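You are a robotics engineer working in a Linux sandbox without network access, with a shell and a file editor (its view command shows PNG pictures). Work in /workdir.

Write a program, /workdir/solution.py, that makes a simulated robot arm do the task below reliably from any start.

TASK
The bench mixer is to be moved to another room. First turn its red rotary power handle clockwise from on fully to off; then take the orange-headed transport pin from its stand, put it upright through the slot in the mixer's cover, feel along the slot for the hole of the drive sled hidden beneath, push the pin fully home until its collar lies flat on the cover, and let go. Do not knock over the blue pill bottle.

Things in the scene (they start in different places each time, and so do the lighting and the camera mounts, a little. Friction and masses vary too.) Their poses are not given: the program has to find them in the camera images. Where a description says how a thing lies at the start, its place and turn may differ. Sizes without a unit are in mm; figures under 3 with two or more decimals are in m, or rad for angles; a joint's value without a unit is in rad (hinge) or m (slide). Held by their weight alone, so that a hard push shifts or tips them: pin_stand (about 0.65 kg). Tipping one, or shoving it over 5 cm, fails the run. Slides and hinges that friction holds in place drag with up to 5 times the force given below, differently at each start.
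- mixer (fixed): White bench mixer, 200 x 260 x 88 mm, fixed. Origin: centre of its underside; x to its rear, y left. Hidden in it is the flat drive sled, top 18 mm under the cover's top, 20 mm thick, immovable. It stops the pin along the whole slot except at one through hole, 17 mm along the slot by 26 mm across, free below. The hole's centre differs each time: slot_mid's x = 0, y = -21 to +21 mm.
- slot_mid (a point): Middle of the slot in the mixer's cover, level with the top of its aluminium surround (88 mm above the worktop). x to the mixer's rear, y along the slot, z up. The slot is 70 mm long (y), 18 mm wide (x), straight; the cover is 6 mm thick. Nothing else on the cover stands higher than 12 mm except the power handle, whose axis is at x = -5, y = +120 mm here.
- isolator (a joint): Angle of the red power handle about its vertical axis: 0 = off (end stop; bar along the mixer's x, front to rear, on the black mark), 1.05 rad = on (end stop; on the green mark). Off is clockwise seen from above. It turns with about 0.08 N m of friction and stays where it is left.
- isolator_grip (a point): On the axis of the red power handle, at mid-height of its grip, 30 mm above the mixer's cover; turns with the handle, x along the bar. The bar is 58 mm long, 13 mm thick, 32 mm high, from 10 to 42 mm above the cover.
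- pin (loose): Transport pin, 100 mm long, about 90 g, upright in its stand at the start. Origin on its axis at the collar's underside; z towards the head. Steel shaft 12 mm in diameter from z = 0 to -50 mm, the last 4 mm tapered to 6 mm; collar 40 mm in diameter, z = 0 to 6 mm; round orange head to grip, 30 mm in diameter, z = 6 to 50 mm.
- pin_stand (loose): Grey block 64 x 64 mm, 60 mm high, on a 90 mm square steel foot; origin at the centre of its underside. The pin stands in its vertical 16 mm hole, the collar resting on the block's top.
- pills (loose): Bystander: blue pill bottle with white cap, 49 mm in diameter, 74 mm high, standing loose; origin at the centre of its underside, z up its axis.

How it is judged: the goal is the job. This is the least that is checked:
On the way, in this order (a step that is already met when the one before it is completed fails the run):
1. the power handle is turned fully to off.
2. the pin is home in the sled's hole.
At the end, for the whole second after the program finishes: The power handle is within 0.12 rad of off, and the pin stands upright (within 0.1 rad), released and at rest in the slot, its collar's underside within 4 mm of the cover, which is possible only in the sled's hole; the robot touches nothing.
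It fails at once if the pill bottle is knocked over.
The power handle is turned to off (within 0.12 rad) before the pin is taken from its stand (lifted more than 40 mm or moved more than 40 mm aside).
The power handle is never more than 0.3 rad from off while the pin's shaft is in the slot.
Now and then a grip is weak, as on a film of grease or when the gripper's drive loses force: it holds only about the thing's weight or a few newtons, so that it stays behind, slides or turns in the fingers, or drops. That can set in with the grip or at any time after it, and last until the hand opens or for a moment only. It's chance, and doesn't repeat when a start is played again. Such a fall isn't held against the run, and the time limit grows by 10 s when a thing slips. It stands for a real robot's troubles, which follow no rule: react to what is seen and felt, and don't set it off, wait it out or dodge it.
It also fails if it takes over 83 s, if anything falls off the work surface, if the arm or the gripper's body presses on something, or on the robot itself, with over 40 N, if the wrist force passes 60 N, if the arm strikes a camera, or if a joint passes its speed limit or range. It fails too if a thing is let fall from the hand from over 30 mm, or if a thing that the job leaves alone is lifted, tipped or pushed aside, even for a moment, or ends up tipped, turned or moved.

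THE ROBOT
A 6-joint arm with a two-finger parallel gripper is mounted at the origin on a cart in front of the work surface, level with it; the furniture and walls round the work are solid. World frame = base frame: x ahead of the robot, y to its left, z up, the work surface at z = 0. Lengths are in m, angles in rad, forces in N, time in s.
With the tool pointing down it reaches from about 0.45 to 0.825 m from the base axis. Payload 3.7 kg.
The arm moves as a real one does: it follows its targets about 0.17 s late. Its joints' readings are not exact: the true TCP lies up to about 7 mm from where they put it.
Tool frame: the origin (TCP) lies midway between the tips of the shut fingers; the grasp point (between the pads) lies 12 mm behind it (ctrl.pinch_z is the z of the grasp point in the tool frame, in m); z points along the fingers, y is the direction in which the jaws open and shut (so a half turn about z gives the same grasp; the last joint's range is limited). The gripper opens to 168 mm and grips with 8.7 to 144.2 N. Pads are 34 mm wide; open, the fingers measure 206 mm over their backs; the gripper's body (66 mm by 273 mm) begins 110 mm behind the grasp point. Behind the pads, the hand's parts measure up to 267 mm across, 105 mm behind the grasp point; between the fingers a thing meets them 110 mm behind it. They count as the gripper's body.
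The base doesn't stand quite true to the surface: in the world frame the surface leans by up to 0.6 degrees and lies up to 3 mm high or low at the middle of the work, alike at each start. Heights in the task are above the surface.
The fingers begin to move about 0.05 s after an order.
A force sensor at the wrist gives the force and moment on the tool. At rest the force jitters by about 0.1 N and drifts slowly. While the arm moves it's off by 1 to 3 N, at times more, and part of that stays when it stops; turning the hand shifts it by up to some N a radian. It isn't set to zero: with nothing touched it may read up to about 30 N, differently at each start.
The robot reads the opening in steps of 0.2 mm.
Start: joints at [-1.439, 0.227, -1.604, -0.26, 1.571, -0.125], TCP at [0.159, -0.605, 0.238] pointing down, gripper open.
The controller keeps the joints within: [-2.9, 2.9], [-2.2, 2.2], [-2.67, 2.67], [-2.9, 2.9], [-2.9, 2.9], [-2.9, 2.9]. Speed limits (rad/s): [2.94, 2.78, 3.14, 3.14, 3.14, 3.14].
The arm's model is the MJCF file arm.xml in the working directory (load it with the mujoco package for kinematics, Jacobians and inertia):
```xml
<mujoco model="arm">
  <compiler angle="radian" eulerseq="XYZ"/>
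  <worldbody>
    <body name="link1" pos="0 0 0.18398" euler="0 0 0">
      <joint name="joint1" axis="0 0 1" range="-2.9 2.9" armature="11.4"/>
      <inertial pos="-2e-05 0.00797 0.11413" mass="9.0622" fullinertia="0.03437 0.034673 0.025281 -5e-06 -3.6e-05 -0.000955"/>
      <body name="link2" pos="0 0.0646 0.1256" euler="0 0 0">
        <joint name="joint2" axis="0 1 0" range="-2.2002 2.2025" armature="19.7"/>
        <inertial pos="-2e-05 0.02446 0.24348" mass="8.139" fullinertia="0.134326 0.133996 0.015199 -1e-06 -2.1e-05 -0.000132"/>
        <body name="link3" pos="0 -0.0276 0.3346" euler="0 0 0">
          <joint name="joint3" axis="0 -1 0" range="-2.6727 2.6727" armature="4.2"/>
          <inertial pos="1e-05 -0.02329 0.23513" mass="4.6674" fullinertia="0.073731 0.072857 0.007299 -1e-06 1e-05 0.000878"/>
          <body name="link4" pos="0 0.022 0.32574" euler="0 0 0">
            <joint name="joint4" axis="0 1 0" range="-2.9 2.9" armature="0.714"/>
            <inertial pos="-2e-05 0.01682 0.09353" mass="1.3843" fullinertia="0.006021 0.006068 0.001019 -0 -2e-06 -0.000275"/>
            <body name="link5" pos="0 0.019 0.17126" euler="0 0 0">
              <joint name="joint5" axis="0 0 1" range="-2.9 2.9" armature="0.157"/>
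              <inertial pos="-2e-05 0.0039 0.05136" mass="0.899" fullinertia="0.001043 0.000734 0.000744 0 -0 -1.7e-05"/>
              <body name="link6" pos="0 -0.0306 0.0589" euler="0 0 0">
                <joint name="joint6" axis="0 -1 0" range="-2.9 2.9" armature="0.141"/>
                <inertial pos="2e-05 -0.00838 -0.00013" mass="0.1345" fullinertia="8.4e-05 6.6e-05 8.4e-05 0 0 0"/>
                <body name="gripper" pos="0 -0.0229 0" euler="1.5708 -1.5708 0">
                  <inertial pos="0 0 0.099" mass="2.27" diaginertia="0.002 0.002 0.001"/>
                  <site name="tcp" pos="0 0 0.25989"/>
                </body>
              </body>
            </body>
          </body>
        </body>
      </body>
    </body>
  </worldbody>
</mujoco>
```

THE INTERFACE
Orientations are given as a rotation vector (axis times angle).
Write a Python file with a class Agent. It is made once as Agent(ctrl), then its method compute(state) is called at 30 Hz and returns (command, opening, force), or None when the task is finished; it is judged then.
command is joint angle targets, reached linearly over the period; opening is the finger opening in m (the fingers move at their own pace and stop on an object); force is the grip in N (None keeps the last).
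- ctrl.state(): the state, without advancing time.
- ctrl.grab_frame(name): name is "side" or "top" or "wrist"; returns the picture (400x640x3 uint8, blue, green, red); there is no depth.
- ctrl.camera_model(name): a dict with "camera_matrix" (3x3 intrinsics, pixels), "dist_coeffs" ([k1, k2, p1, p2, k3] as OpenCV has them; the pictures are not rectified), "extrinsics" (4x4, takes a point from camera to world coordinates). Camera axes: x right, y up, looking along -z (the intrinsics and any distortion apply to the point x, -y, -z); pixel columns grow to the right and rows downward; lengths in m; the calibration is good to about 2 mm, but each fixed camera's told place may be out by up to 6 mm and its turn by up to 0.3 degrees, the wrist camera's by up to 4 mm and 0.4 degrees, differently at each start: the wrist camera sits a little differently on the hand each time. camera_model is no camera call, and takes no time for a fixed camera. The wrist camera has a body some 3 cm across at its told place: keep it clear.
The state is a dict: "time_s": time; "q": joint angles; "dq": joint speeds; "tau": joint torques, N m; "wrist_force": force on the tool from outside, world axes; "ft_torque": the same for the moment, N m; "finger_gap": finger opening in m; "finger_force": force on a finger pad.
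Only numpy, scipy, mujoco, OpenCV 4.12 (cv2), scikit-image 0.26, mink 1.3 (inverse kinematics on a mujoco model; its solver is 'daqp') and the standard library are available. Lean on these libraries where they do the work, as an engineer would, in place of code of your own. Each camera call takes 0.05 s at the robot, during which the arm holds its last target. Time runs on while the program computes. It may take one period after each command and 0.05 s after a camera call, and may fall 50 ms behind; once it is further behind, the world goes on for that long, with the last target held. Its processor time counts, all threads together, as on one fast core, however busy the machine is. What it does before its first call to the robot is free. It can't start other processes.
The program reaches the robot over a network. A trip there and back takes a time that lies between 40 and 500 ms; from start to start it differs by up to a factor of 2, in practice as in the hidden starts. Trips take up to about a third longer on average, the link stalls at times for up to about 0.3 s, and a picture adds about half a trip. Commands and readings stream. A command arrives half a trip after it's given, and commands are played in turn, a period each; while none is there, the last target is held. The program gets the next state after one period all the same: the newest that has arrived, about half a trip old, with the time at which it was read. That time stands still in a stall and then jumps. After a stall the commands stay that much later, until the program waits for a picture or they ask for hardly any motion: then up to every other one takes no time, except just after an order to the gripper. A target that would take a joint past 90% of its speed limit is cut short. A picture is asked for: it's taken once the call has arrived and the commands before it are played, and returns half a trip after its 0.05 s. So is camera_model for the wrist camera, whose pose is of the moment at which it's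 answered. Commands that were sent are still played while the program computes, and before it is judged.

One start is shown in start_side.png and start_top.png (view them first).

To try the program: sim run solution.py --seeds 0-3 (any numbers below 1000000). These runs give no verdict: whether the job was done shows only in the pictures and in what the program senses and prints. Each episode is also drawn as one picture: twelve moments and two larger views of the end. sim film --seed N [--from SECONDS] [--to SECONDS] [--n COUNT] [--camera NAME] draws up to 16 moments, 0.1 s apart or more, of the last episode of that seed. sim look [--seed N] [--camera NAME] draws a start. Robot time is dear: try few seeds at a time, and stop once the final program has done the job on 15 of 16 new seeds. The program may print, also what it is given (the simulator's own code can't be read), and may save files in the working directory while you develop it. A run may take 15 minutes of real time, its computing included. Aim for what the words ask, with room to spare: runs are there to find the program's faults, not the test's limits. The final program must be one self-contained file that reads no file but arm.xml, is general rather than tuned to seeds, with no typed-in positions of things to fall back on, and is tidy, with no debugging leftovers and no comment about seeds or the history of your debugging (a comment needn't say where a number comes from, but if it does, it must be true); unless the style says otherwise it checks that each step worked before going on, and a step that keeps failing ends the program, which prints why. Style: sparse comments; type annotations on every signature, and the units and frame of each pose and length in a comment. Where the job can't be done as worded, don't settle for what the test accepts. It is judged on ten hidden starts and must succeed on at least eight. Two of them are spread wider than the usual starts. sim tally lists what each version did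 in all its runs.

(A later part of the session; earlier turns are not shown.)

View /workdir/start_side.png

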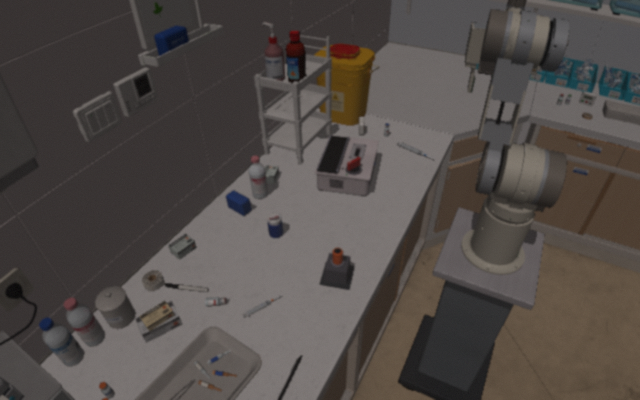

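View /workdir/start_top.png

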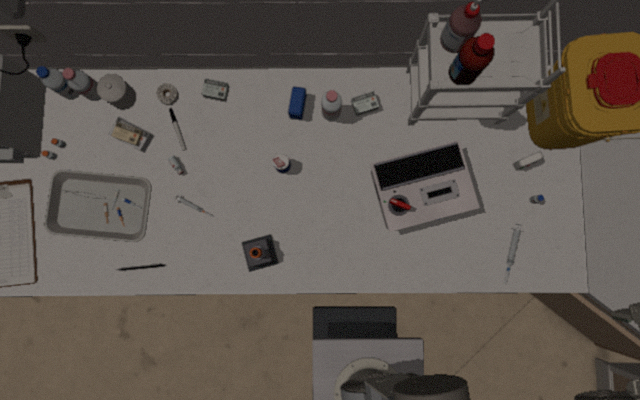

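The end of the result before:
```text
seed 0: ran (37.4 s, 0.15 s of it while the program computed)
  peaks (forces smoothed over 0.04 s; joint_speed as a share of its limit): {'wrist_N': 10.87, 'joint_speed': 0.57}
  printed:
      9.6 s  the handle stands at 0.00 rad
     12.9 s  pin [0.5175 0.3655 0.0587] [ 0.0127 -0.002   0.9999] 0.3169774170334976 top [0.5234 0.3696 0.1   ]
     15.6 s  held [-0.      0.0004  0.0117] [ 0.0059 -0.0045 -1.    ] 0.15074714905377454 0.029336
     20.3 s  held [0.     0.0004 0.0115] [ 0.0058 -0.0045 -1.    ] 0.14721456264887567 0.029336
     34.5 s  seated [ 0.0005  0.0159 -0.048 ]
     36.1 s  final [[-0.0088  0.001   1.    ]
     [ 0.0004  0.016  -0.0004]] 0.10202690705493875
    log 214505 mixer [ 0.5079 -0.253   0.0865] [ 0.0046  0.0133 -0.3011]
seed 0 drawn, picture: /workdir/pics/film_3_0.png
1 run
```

```bash
cd /workdir; cat > dev/pl.py <<'E'
import pickle,sys,numpy as np
np.set_printoptions(precision=2,suppress=True,linewidth=170,formatter={'float':lambda x:'%6.2f'%x})
D=pickle.load(open(f'dev/log_{sys.argv[1]}.pkl','rb'));a,b,k=map(float,sys.argv[2:5])
f0=None
for st,q,o,d in [x for x in D['log'] if a<x[0]['time_s']<b][::int(k)]:
    if f0 is None:f0=st['wrist_force'];m0=st['ft_torque']
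    print('%.2f gap %.1f ff %.1f'%(st['time_s'],st['finger_gap']*1e3,st['finger_force']),*( (d[0]*1e3,d[1]*1e3,d[2]) if d else (st['wrist_force']-f0,)),st['ft_torque']-m0)
E
python dev/pl.py 214505 5.6 8.8 3; echo;python dev/pl.py 214505 21 35 4
```

View /workdir/pics/film_3_0.png

```text
5.62 gap 50.0 ff 0.0 [  0.00   0.00   0.00] [  0.00   0.00   0.00]
5.72 gap 50.0 ff 0.0 [  0.16   0.00  -0.61] [ -0.00   0.01   0.01]
5.82 gap 50.0 ff 0.0 [  0.33   0.04  -0.40] [  0.01   0.02   0.01]
5.92 gap 41.5 ff 0.0 [  0.43  -0.08  -0.46] [ -0.00  -0.00  -0.00]
6.02 gap 26.8 ff 0.0 [  0.15   0.04  -0.48] [  0.01  -0.01  -0.01]
6.12 gap 12.9 ff 24.3 [ -8.28   3.27   5.53] [  0.51   2.09  -0.08]
6.22 gap 12.9 ff 25.0 [ -6.39   1.89   7.28] [  0.43   1.75  -0.04]
6.32 gap 12.9 ff 25.0 [ -6.27   1.59   7.27] [  0.35   1.71   0.19]
6.42 gap 12.9 ff 25.0 [ -6.69   1.88   7.07] [  0.37   1.72   0.19]
6.52 gap 12.9 ff 25.0 [ -6.96   1.38   7.12] [  0.38   1.72   0.20]
6.62 gap 12.9 ff 25.0 [ -6.56   2.45   7.46] [  0.41   1.75   0.21]
6.72 gap 12.9 ff 25.0 [ -6.00   1.81   7.99] [  0.44   1.77   0.22]
6.82 gap 12.9 ff 25.0 [ -5.61   1.97   7.86] [  0.44   1.59   0.23]
6.92 gap 12.9 ff 25.0 [ -6.80   2.65   8.91] [  0.48   1.59   0.24]
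7.02 gap 12.9 ff 25.0 [ -3.89   1.92   6.08] [  0.31   1.01   0.25]
7.12 gap 12.9 ff 25.0 [ -2.14   2.35   4.17] [  0.19   0.47   0.27]
7.22 gap 12.9 ff 25.0 [ -0.97   2.22   1.96] [  0.11   0.15   0.28]
7.32 gap 12.9 ff 25.0 [  0.04   1.65   1.65] [  0.03   0.05   0.29]
7.42 gap 12.9 ff 25.0 [ -0.89   1.76   1.54] [  0.05   0.03   0.29]
7.52 gap 12.9 ff 25.0 [  0.22   1.94   1.37] [  0.08   0.01   0.31]
7.62 gap 12.9 ff 25.0 [  0.11   1.84   1.11] [  0.06   0.02   0.32]
7.72 gap 12.9 ff 25.1 [ -0.37   1.97   1.51] [  0.18   0.27   1.01]
7.82 gap 13.3 ff 25.5 [  3.01  -0.46  -2.54] [ -0.43  -0.66   1.18]
7.92 gap 13.5 ff 25.6 [  4.92  -0.98  -4.28] [ -0.62  -1.20   1.17]
8.02 gap 13.5 ff 25.6 [  6.69  -2.40  -6.87] [ -0.79  -1.68   1.15]
8.12 gap 13.5 ff 25.6 [  6.76  -2.13  -7.09] [ -0.81  -1.72   1.16]
8.22 gap 22.0 ff 0.0 [  0.20   0.36  -0.27] [  0.06   0.25   0.14]
8.32 gap 36.7 ff 0.0 [  0.38   0.47  -0.11] [  0.06   0.24   0.14]
8.42 gap 48.1 ff 0.0 [  0.43   0.32  -0.19] [  0.04   0.24   0.15]
8.52 gap 49.8 ff 0.0 [  0.24   0.20  -0.34] [  0.05   0.24   0.14]
8.62 gap 58.5 ff 0.0 [  0.47  -0.59  -0.92] [  0.03   0.22   0.15]
8.72 gap 68.3 ff 0.0 [  0.29   0.17  -2.18] [  0.05   0.25   0.15]

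21.02 gap 29.3 ff 45.0 [  0.00 -21.00   3.20] [ -0.11 -20.99   3.63] [ -0.23   0.31  -0.29] [  0.00   0.00   0.00]
21.16 gap 29.3 ff 45.0 [  0.00 -21.00   1.60] [  0.18 -21.09   3.89] [  0.09   0.04  -0.17] [ -0.01  -0.01  -0.01]
21.29 gap 29.3 ff 45.0 [  0.00 -21.00  -0.00] [  0.43 -21.18   3.47] [ -0.08   0.65  -0.13] [  0.01   0.01   0.01]
21.43 gap 29.3 ff 45.0 [  0.00 -21.00  -1.60] [  0.21 -21.09   1.54] [  0.24   0.85  -0.32] [  0.01  -0.00  -0.00]
21.56 gap 29.3 ff 45.0 [  0.00 -21.00  -3.20] [ -0.00 -21.01  -0.55] [ -0.14   0.43  -0.79] [  0.02  -0.00  -0.01]
21.69 gap 29.3 ff 45.0 [  0.00 -21.00  -4.80] [  0.00 -21.01  -2.21] [ -0.18   0.35  -0.28] [  0.00  -0.01  -0.02]
21.82 gap 29.3 ff 45.0 [  0.00 -21.00  -6.40] [  0.02 -21.01  -3.78] [  0.61   0.52  -0.32] [ -0.01  -0.00   0.00]
21.96 gap 29.3 ff 45.0 [  0.00 -21.00  -8.00] [  0.01 -21.01  -5.40] [  0.08   0.79  -0.26] [  0.00   0.00   0.00]
22.09 gap 29.3 ff 45.0 [  0.00 -21.00  -9.60] [  0.00 -21.00  -7.01] [ -0.01   0.17   0.01] [  0.00   0.00  -0.01]
22.23 gap 29.3 ff 45.0 [  0.00 -21.00 -11.20] [  0.00 -21.00  -8.62] [  0.02   0.33  -0.43] [  0.00  -0.01  -0.00]
22.36 gap 29.3 ff 45.0 [  0.00 -21.00 -12.80] [  0.00 -21.00 -10.22] [ -0.29   0.72  -0.15] [ -0.00  -0.01  -0.00]
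22.49 gap 29.3 ff 45.0 [  0.00 -21.00 -13.50] [  0.00 -20.99 -11.82] [ -0.19   0.29  -0.38] [  0.00  -0.00  -0.00]
22.62 gap 29.3 ff 45.0 [  0.00 -21.00 -13.90] [ -0.11 -20.95 -13.21] [  0.01  -0.12  -0.55] [ -0.00  -0.00  -0.02]
22.76 gap 29.3 ff 45.0 [  0.00 -21.00 -14.30] [ -0.01 -20.98 -13.65] [ -0.24   0.20  -0.30] [ -0.00  -0.01  -0.01]
22.89 gap 29.3 ff 45.0 [  0.00 -21.00 -14.70] [  0.07 -21.01 -13.93] [  0.22   0.67  -0.19] [  0.00  -0.01  -0.00]
23.02 gap 29.3 ff 45.0 [  0.00 -21.00 -15.10] [  0.04 -21.00 -14.39] [ -0.03   0.18  -0.20] [ -0.01  -0.01  -0.01]
23.16 gap 29.3 ff 45.0 [  0.00 -21.00 -15.50] [  0.01 -20.99 -14.84] [ -0.14   0.09  -0.17] [ -0.02  -0.02  -0.01]
23.29 gap 29.3 ff 45.0 [  0.00 -21.00 -15.90] [  0.01 -20.98 -15.25] [ -0.00   0.40  -0.25] [  0.00   0.00  -0.00]
23.43 gap 29.3 ff 45.0 [  0.00 -21.00 -16.30] [  0.01 -20.98 -15.65] [  0.22   0.27  -0.22] [  0.01  -0.01  -0.01]
23.56 gap 29.3 ff 45.0 [  0.00 -21.00 -16.70] [  0.13 -21.02 -15.94] [ -0.05   0.70   1.88] [  0.17   0.04   0.00]
23.69 gap 29.3 ff 45.0 [  0.00 -20.47 -16.86] [  0.45 -21.06 -15.99] [ -1.24   0.61   5.01] [  0.39   0.19  -0.00]
23.82 gap 29.3 ff 45.0 [  0.00 -19.40 -16.87] [  0.67 -21.09 -16.04] [ -1.08   1.38   7.57] [  0.51   0.29   0.01]
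23.96 gap 29.3 ff 45.0 [  0.00 -18.33 -16.85] [  0.73 -20.99 -16.08] [ -1.16   0.24   8.92] [  0.11   0.47   0.00]
24.09 gap 29.3 ff 45.0 [  0.00 -17.27 -16.81] [  0.76 -20.75 -16.10] [ -1.31  -2.33   9.92] [ -0.67   0.68  -0.00]
24.23 gap 29.3 ff 45.0 [  0.00 -16.20 -16.74] [  0.84 -20.03 -16.11] [ -0.57  -2.66  11.03] [ -0.80   0.58  -0.01]
24.36 gap 29.3 ff 45.0 [  0.00 -15.13 -16.67] [  0.82 -18.95 -16.09] [ -0.47  -2.76   9.74] [ -0.83   0.39   0.01]
24.49 gap 29.3 ff 45.0 [  0.00 -14.07 -16.62] [  0.80 -17.85 -16.09] [ -0.31  -2.60   9.03] [ -0.78   0.29   0.01]
24.62 gap 29.3 ff 45.0 [  0.00 -13.00 -16.58] [  0.77 -16.75 -16.08] [  0.09  -2.03   8.79] [ -0.74   0.23  -0.01]
24.76 gap 29.3 ff 45.0 [  0.00 -11.93 -16.55] [  0.74 -15.67 -16.08] [ -0.82  -2.12   8.02] [ -0.72   0.21   0.00]
24.89 gap 29.3 ff 45.0 [  0.00 -10.87 -16.53] [  0.71 -14.58 -16.08] [ -0.27  -1.72   7.78] [ -0.68   0.19  -0.00]
25.02 gap 29.3 ff 45.0 [  0.00  -9.80 -16.51] [  0.68 -13.50 -16.08] [  0.24  -2.04   7.59] [ -0.69   0.18  -0.01]
25.16 gap 29.3 ff 45.0 [  0.00  -8.73 -16.50] [  0.65 -12.42 -16.09] [  0.09  -2.24   7.94] [ -0.68   0.19  -0.00]
25.29 gap 29.3 ff 45.0 [  0.00  -7.67 -16.48] [  0.62 -11.35 -16.10] [  0.13  -2.01   8.08] [ -0.68   0.17   0.00]
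25.43 gap 29.3 ff 45.0 [  0.00  -6.60 -16.46] [  0.59 -10.28 -16.10] [  0.08  -1.92   7.53] [ -0.68   0.16  -0.01]
25.56 gap 29.3 ff 45.0 [  0.00  -5.53 -16.45] [  0.55  -9.21 -16.11] [ -0.15  -1.88   7.78] [ -0.68   0.17  -0.00]
25.69 gap 29.3 ff 45.0 [  0.00  -4.47 -16.43] [  0.54  -8.14 -16.10] [ -0.32  -2.00   8.16] [ -0.65   0.17   0.01]
25.82 gap 29.3 ff 45.0 [  0.00  -3.40 -16.40] [  0.53  -7.06 -16.11] [ -0.25  -2.07   7.85] [ -0.66   0.19  -0.00]
25.96 gap 29.3 ff 45.0 [  0.00  -2.33 -16.39] [  0.50  -5.99 -16.11] [  0.02  -2.18   7.91] [ -0.66   0.17  -0.00]
26.09 gap 29.3 ff 45.0 [  0.00  -1.27 -16.37] [  0.49  -4.92 -16.11] [  0.11  -2.10   7.79] [ -0.64   0.16  -0.00]
26.23 gap 29.3 ff 45.0 [  0.00  -0.20 -16.36] [  0.46  -3.85 -16.11] [ -0.16  -1.98   7.46] [ -0.64   0.17  -0.01]
26.36 gap 29.3 ff 45.0 [  0.00   0.87 -16.35] [  0.45  -2.78 -16.12] [  0.03  -2.25   7.11] [ -0.62   0.17  -0.01]
26.49 gap 29.3 ff 45.0 [  0.00   1.93 -16.35] [  0.44  -1.72 -16.12] [ -0.08  -1.84   7.45] [ -0.63   0.18  -0.01]
26.62 gap 29.3 ff 45.0 [  0.00   3.00 -16.35] [  0.43  -0.65 -16.13] [ -0.10  -2.19   7.13] [ -0.62   0.19  -0.00]
26.76 gap 29.3 ff 45.0 [  0.00   4.07 -16.34] [  0.43   0.41 -16.13] [  0.07  -2.34   6.72] [ -0.62   0.17  -0.00]
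26.89 gap 29.3 ff 45.0 [  0.00   5.13 -16.34] [  0.42   1.48 -16.13] [ -0.19  -1.71   6.94] [ -0.61   0.17  -0.00]
26.92 gap 29.3 ff 45.0 [  0.00   5.67 -16.34] [  0.42   1.68 -16.13] [ -0.07  -1.86   6.88] [ -0.61   0.16   0.00]
27.16 gap 29.3 ff 45.0 [  0.00   5.67 -16.34] [  0.41   3.35 -16.14] [  0.14  -1.73   6.79] [ -0.60   0.15  -0.00]
27.29 gap 29.3 ff 45.0 [  0.00   6.73 -16.35] [  0.42   3.56 -16.14] [  0.22  -1.68   6.80] [ -0.64   0.18  -0.01]
27.43 gap 29.3 ff 45.0 [  0.00   7.80 -16.35] [  0.42   3.80 -16.14] [  0.19  -1.78   6.98] [ -0.68   0.18  -0.00]
27.56 gap 29.3 ff 45.0 [  0.00   8.87 -16.35] [  0.41   4.58 -16.15] [  0.06  -1.93   6.98] [ -0.67   0.19  -0.00]
27.69 gap 29.3 ff 45.0 [  0.00   9.93 -16.34] [  0.41   5.65 -16.15] [ -0.02  -1.67   6.70] [ -0.61   0.18  -0.01]
27.82 gap 29.3 ff 45.0 [  0.00  11.00 -16.35] [  0.41   6.73 -16.16] [ -0.27  -1.85   6.95] [ -0.61   0.18  -0.00]
27.96 gap 29.3 ff 45.0 [  0.00  12.07 -16.35] [  0.39   7.80 -16.18] [ -0.19  -1.88   6.60] [ -0.59   0.17  -0.00]
28.09 gap 29.3 ff 45.0 [  0.00  13.13 -16.35] [  0.35   8.88 -16.22] [  0.15  -1.46   6.44] [ -0.57   0.14   0.00]
28.23 gap 29.3 ff 45.0 [  0.00  14.20 -16.37] [  0.28   9.97 -16.30] [ -0.18  -1.48   5.97] [ -0.54   0.12  -0.00]
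28.36 gap 29.3 ff 45.0 [  0.00  15.27 -16.39] [  0.16  11.20 -16.46] [  0.17  -1.06   4.86] [ -0.45   0.08  -0.00]
28.42 gap 29.3 ff 45.0 [  0.00  16.07 -16.44] [  0.05  12.02 -16.64] [ -0.33  -0.68   2.50] [ -0.22   0.02   0.00]
28.42 gap 29.3 ff 45.0 [  0.00  16.07 -16.44] [  0.05  12.02 -16.64] [ -0.33  -0.68   2.50] [ -0.22   0.02   0.00]
28.76 gap 29.3 ff 45.0 [  0.00  16.07 -16.64] [  0.03  15.74 -16.55] [  0.12   0.61  -0.19] [  0.01  -0.02  -0.00]
28.89 gap 29.3 ff 45.0 [  0.00  16.07 -17.04] [  0.09  15.96 -16.43] [  0.18   0.39  -0.30] [ -0.00  -0.01  -0.01]
29.02 gap 29.3 ff 45.0 [  0.00  16.07 -17.44] [ -0.09  16.11 -16.59] [ -0.05   0.67  -0.21] [ -0.01  -0.02   0.00]
29.16 gap 29.3 ff 45.0 [  0.00  16.07 -17.84] [ -0.29  16.18 -16.80] [  0.40   0.06  -0.27] [ -0.00   0.01   0.01]
29.29 gap 29.3 ff 45.0 [  0.00  16.07 -18.24] [  0.06  16.10 -16.80] [  0.21  -0.09  -0.37] [ -0.02  -0.00  -0.01]
29.43 gap 29.3 ff 45.0 [  0.00  16.07 -18.64] [  0.01  16.12 -17.48] [ -0.03   0.21  -0.32] [ -0.01  -0.00  -0.01]
29.56 gap 29.3 ff 45.0 [  0.00  16.07 -19.04] [ -0.04  16.14 -18.10] [ -0.21   0.26  -0.67] [  0.00   0.00  -0.00]
29.69 gap 29.3 ff 45.0 [  0.00  16.07 -19.44] [ -0.01  16.14 -18.51] [  0.14   0.13  -0.74] [ -0.02  -0.00  -0.00]
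29.82 gap 29.3 ff 45.0 [  0.00  16.07 -19.84] [  0.01  16.14 -18.91] [ -0.00   0.61  -0.29] [ -0.00  -0.01   0.00]
29.96 gap 29.3 ff 45.0 [  0.00  16.07 -20.24] [  0.02  16.14 -19.32] [ -0.02   0.58  -0.46] [  0.01   0.01   0.00]
30.09 gap 29.3 ff 45.0 [  0.00  16.07 -20.64] [  0.01  16.13 -19.72] [  0.14   0.16  -0.36] [  0.00  -0.01  -0.01]
30.15 gap 29.3 ff 45.0 [  0.00  16.07 -20.94] [  0.02  16.13 -19.89] [ -0.10   0.08  -0.10] [ -0.01  -0.00  -0.00]
30.36 gap 29.3 ff 45.0 [  0.00  16.07 -20.94] [  0.02  16.13 -20.52] [  0.12   0.14  -0.47] [  0.00  -0.02   0.00]
30.49 gap 29.3 ff 45.0 [  0.00  16.07 -21.34] [ -0.01  16.14 -20.85] [  0.28   0.54  -0.11] [ -0.00  -0.01  -0.01]
30.62 gap 29.3 ff 45.0 [  0.00  16.07 -21.74] [  0.04  16.13 -20.98] [  0.15   0.05  -0.31] [ -0.00  -0.02  -0.01]
30.76 gap 29.3 ff 45.0 [  0.00  16.07 -22.14] [  0.05  16.13 -21.31] [  0.07   0.38   0.01] [ -0.00  -0.01   0.00]
30.89 gap 29.3 ff 45.0 [  0.00  16.07 -22.54] [  0.01  16.14 -21.76] [ -0.04   0.15   0.13] [  0.01  -0.00  -0.00]
31.02 gap 29.3 ff 45.0 [  0.00  16.07 -22.94] [ -0.00  16.08 -22.16] [  0.29   0.14  -0.29] [ -0.01  -0.01  -0.01]
31.16 gap 29.3 ff 45.0 [  0.00  16.07 -23.34] [ -0.00  16.08 -22.55] [  0.09   0.42  -0.10] [ -0.01  -0.00  -0.01]
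31.29 gap 29.3 ff 45.0 [  0.00  16.07 -23.74] [  0.00  16.08 -22.95] [  0.17   0.38  -0.48] [ -0.02  -0.02  -0.01]
31.43 gap 29.3 ff 45.0 [  0.00  16.07 -24.44] [  0.00  16.08 -23.35] [  0.28  -0.03  -0.27] [ -0.01  -0.02  -0.01]
31.56 gap 29.3 ff 45.0 [  0.00  16.07 -26.04] [  0.01  16.08 -23.75] [  0.11   0.19  -0.10] [ -0.00  -0.01   0.01]
31.69 gap 29.3 ff 45.0 [  0.00  16.07 -27.64] [  0.13  16.04 -24.45] [ -0.05   0.53  -0.20] [ -0.00  -0.02  -0.00]
31.82 gap 29.3 ff 45.0 [  0.00  16.07 -29.24] [  0.00  16.08 -26.09] [  0.46   0.71  -0.24] [ -0.01  -0.01  -0.01]
31.96 gap 29.3 ff 45.0 [  0.00  16.07 -30.84] [ -0.06  16.10 -27.79] [  0.01   0.34  -0.46] [ -0.01  -0.02  -0.00]
32.09 gap 29.3 ff 45.0 [  0.00  16.07 -32.44] [ -0.03  16.09 -29.32] [  0.10   0.38  -0.49] [ -0.01  -0.01  -0.00]
32.23 gap 29.3 ff 45.0 [  0.00  16.07 -34.04] [ -0.00  16.09 -30.88] [ -0.19   0.26  -0.21] [  0.00  -0.00  -0.01]
32.36 gap 29.3 ff 45.0 [  0.00  16.07 -35.64] [  0.00  16.09 -32.47] [  0.03   0.37  -0.29] [  0.01   0.01  -0.01]
32.49 gap 29.3 ff 45.0 [  0.00  16.07 -37.24] [  0.01  16.09 -34.06] [ -0.12   0.76  -0.32] [  0.00   0.02   0.00]
32.62 gap 29.3 ff 45.0 [  0.00  16.07 -38.84] [  0.00  16.09 -35.66] [  0.04  -0.12  -0.20] [ -0.03  -0.01  -0.01]
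32.76 gap 29.3 ff 45.0 [  0.00  16.07 -40.44] [  0.01  16.10 -37.26] [ -0.06   0.13   0.53] [ -0.01   0.00   0.00]
32.89 gap 29.3 ff 45.0 [  0.00  16.07 -42.04] [  0.01  16.10 -38.86] [ -0.09  -0.04  -0.02] [  0.01   0.00   0.01]
33.02 gap 29.3 ff 45.0 [  0.00  16.07 -43.64] [  0.01  16.10 -40.46] [ -0.10   0.44  -0.22] [  0.01   0.00   0.00]
33.16 gap 29.3 ff 45.0 [  0.00  16.07 -45.24] [  0.01  16.10 -42.06] [  0.43   0.82  -0.28] [  0.01  -0.01  -0.01]
33.29 gap 29.3 ff 45.0 [  0.00  16.07 -45.64] [  0.01  16.10 -43.66] [  0.08   0.74  -0.10] [ -0.01  -0.01  -0.01]
33.42 gap 29.3 ff 45.0 [  0.00  16.07 -46.04] [ -0.11  16.14 -45.14] [  0.19   0.33  -0.06] [ -0.01  -0.02  -0.01]
33.56 gap 29.3 ff 45.0 [  0.00  16.07 -46.44] [ -0.04  16.12 -45.68] [  0.22   0.20  -0.26] [  0.01  -0.00  -0.01]
33.69 gap 29.3 ff 45.0 [  0.00  16.07 -46.84] [  0.07  16.04 -45.92] [ -0.19   0.53  -0.51] [ -0.00  -0.00  -0.00]
33.83 gap 29.3 ff 45.0 [  0.00  16.07 -47.24] [  0.04  16.05 -46.36] [  0.37   0.36  -0.03] [  0.01  -0.01  -0.01]
33.96 gap 29.3 ff 45.0 [  0.00  16.07 -47.64] [  0.01  16.06 -46.82] [  0.10   0.01  -0.03] [ -0.00   0.00  -0.01]
34.09 gap 29.3 ff 45.0 [  0.00  16.07 -48.04] [ -0.00  16.06 -47.24] [  0.14   0.26  -0.11] [ -0.01  -0.01   0.01]
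34.23 gap 29.3 ff 45.0 [  0.00  16.07 -48.44] [ -0.00  16.06 -47.64] [  0.15   0.00  -0.25] [ -0.01  -0.01   0.00]
34.36 gap 29.3 ff 45.0 [  0.00  16.07 -48.84] [  0.09  16.04 -47.97] [ -0.06   0.51   1.87] [  0.04   0.07  -0.01]
34.49 gap 29.3 ff 45.0 [  0.00  16.07 -49.08] [  0.45  15.94 -48.00] [ -0.80   0.72   5.02] [  0.15   0.21  -0.01]
34.62 gap 29.5 ff 25.0 [ -1.40   0.86   8.80] [  0.31   0.39   0.01]
34.76 gap 40.3 ff 0.0 [  0.68  -0.15   1.05] [  0.00  -0.00  -0.01]
34.89 gap 57.5 ff 0.0 [  0.31  -0.15   0.74] [  0.00  -0.02  -0.01]
```

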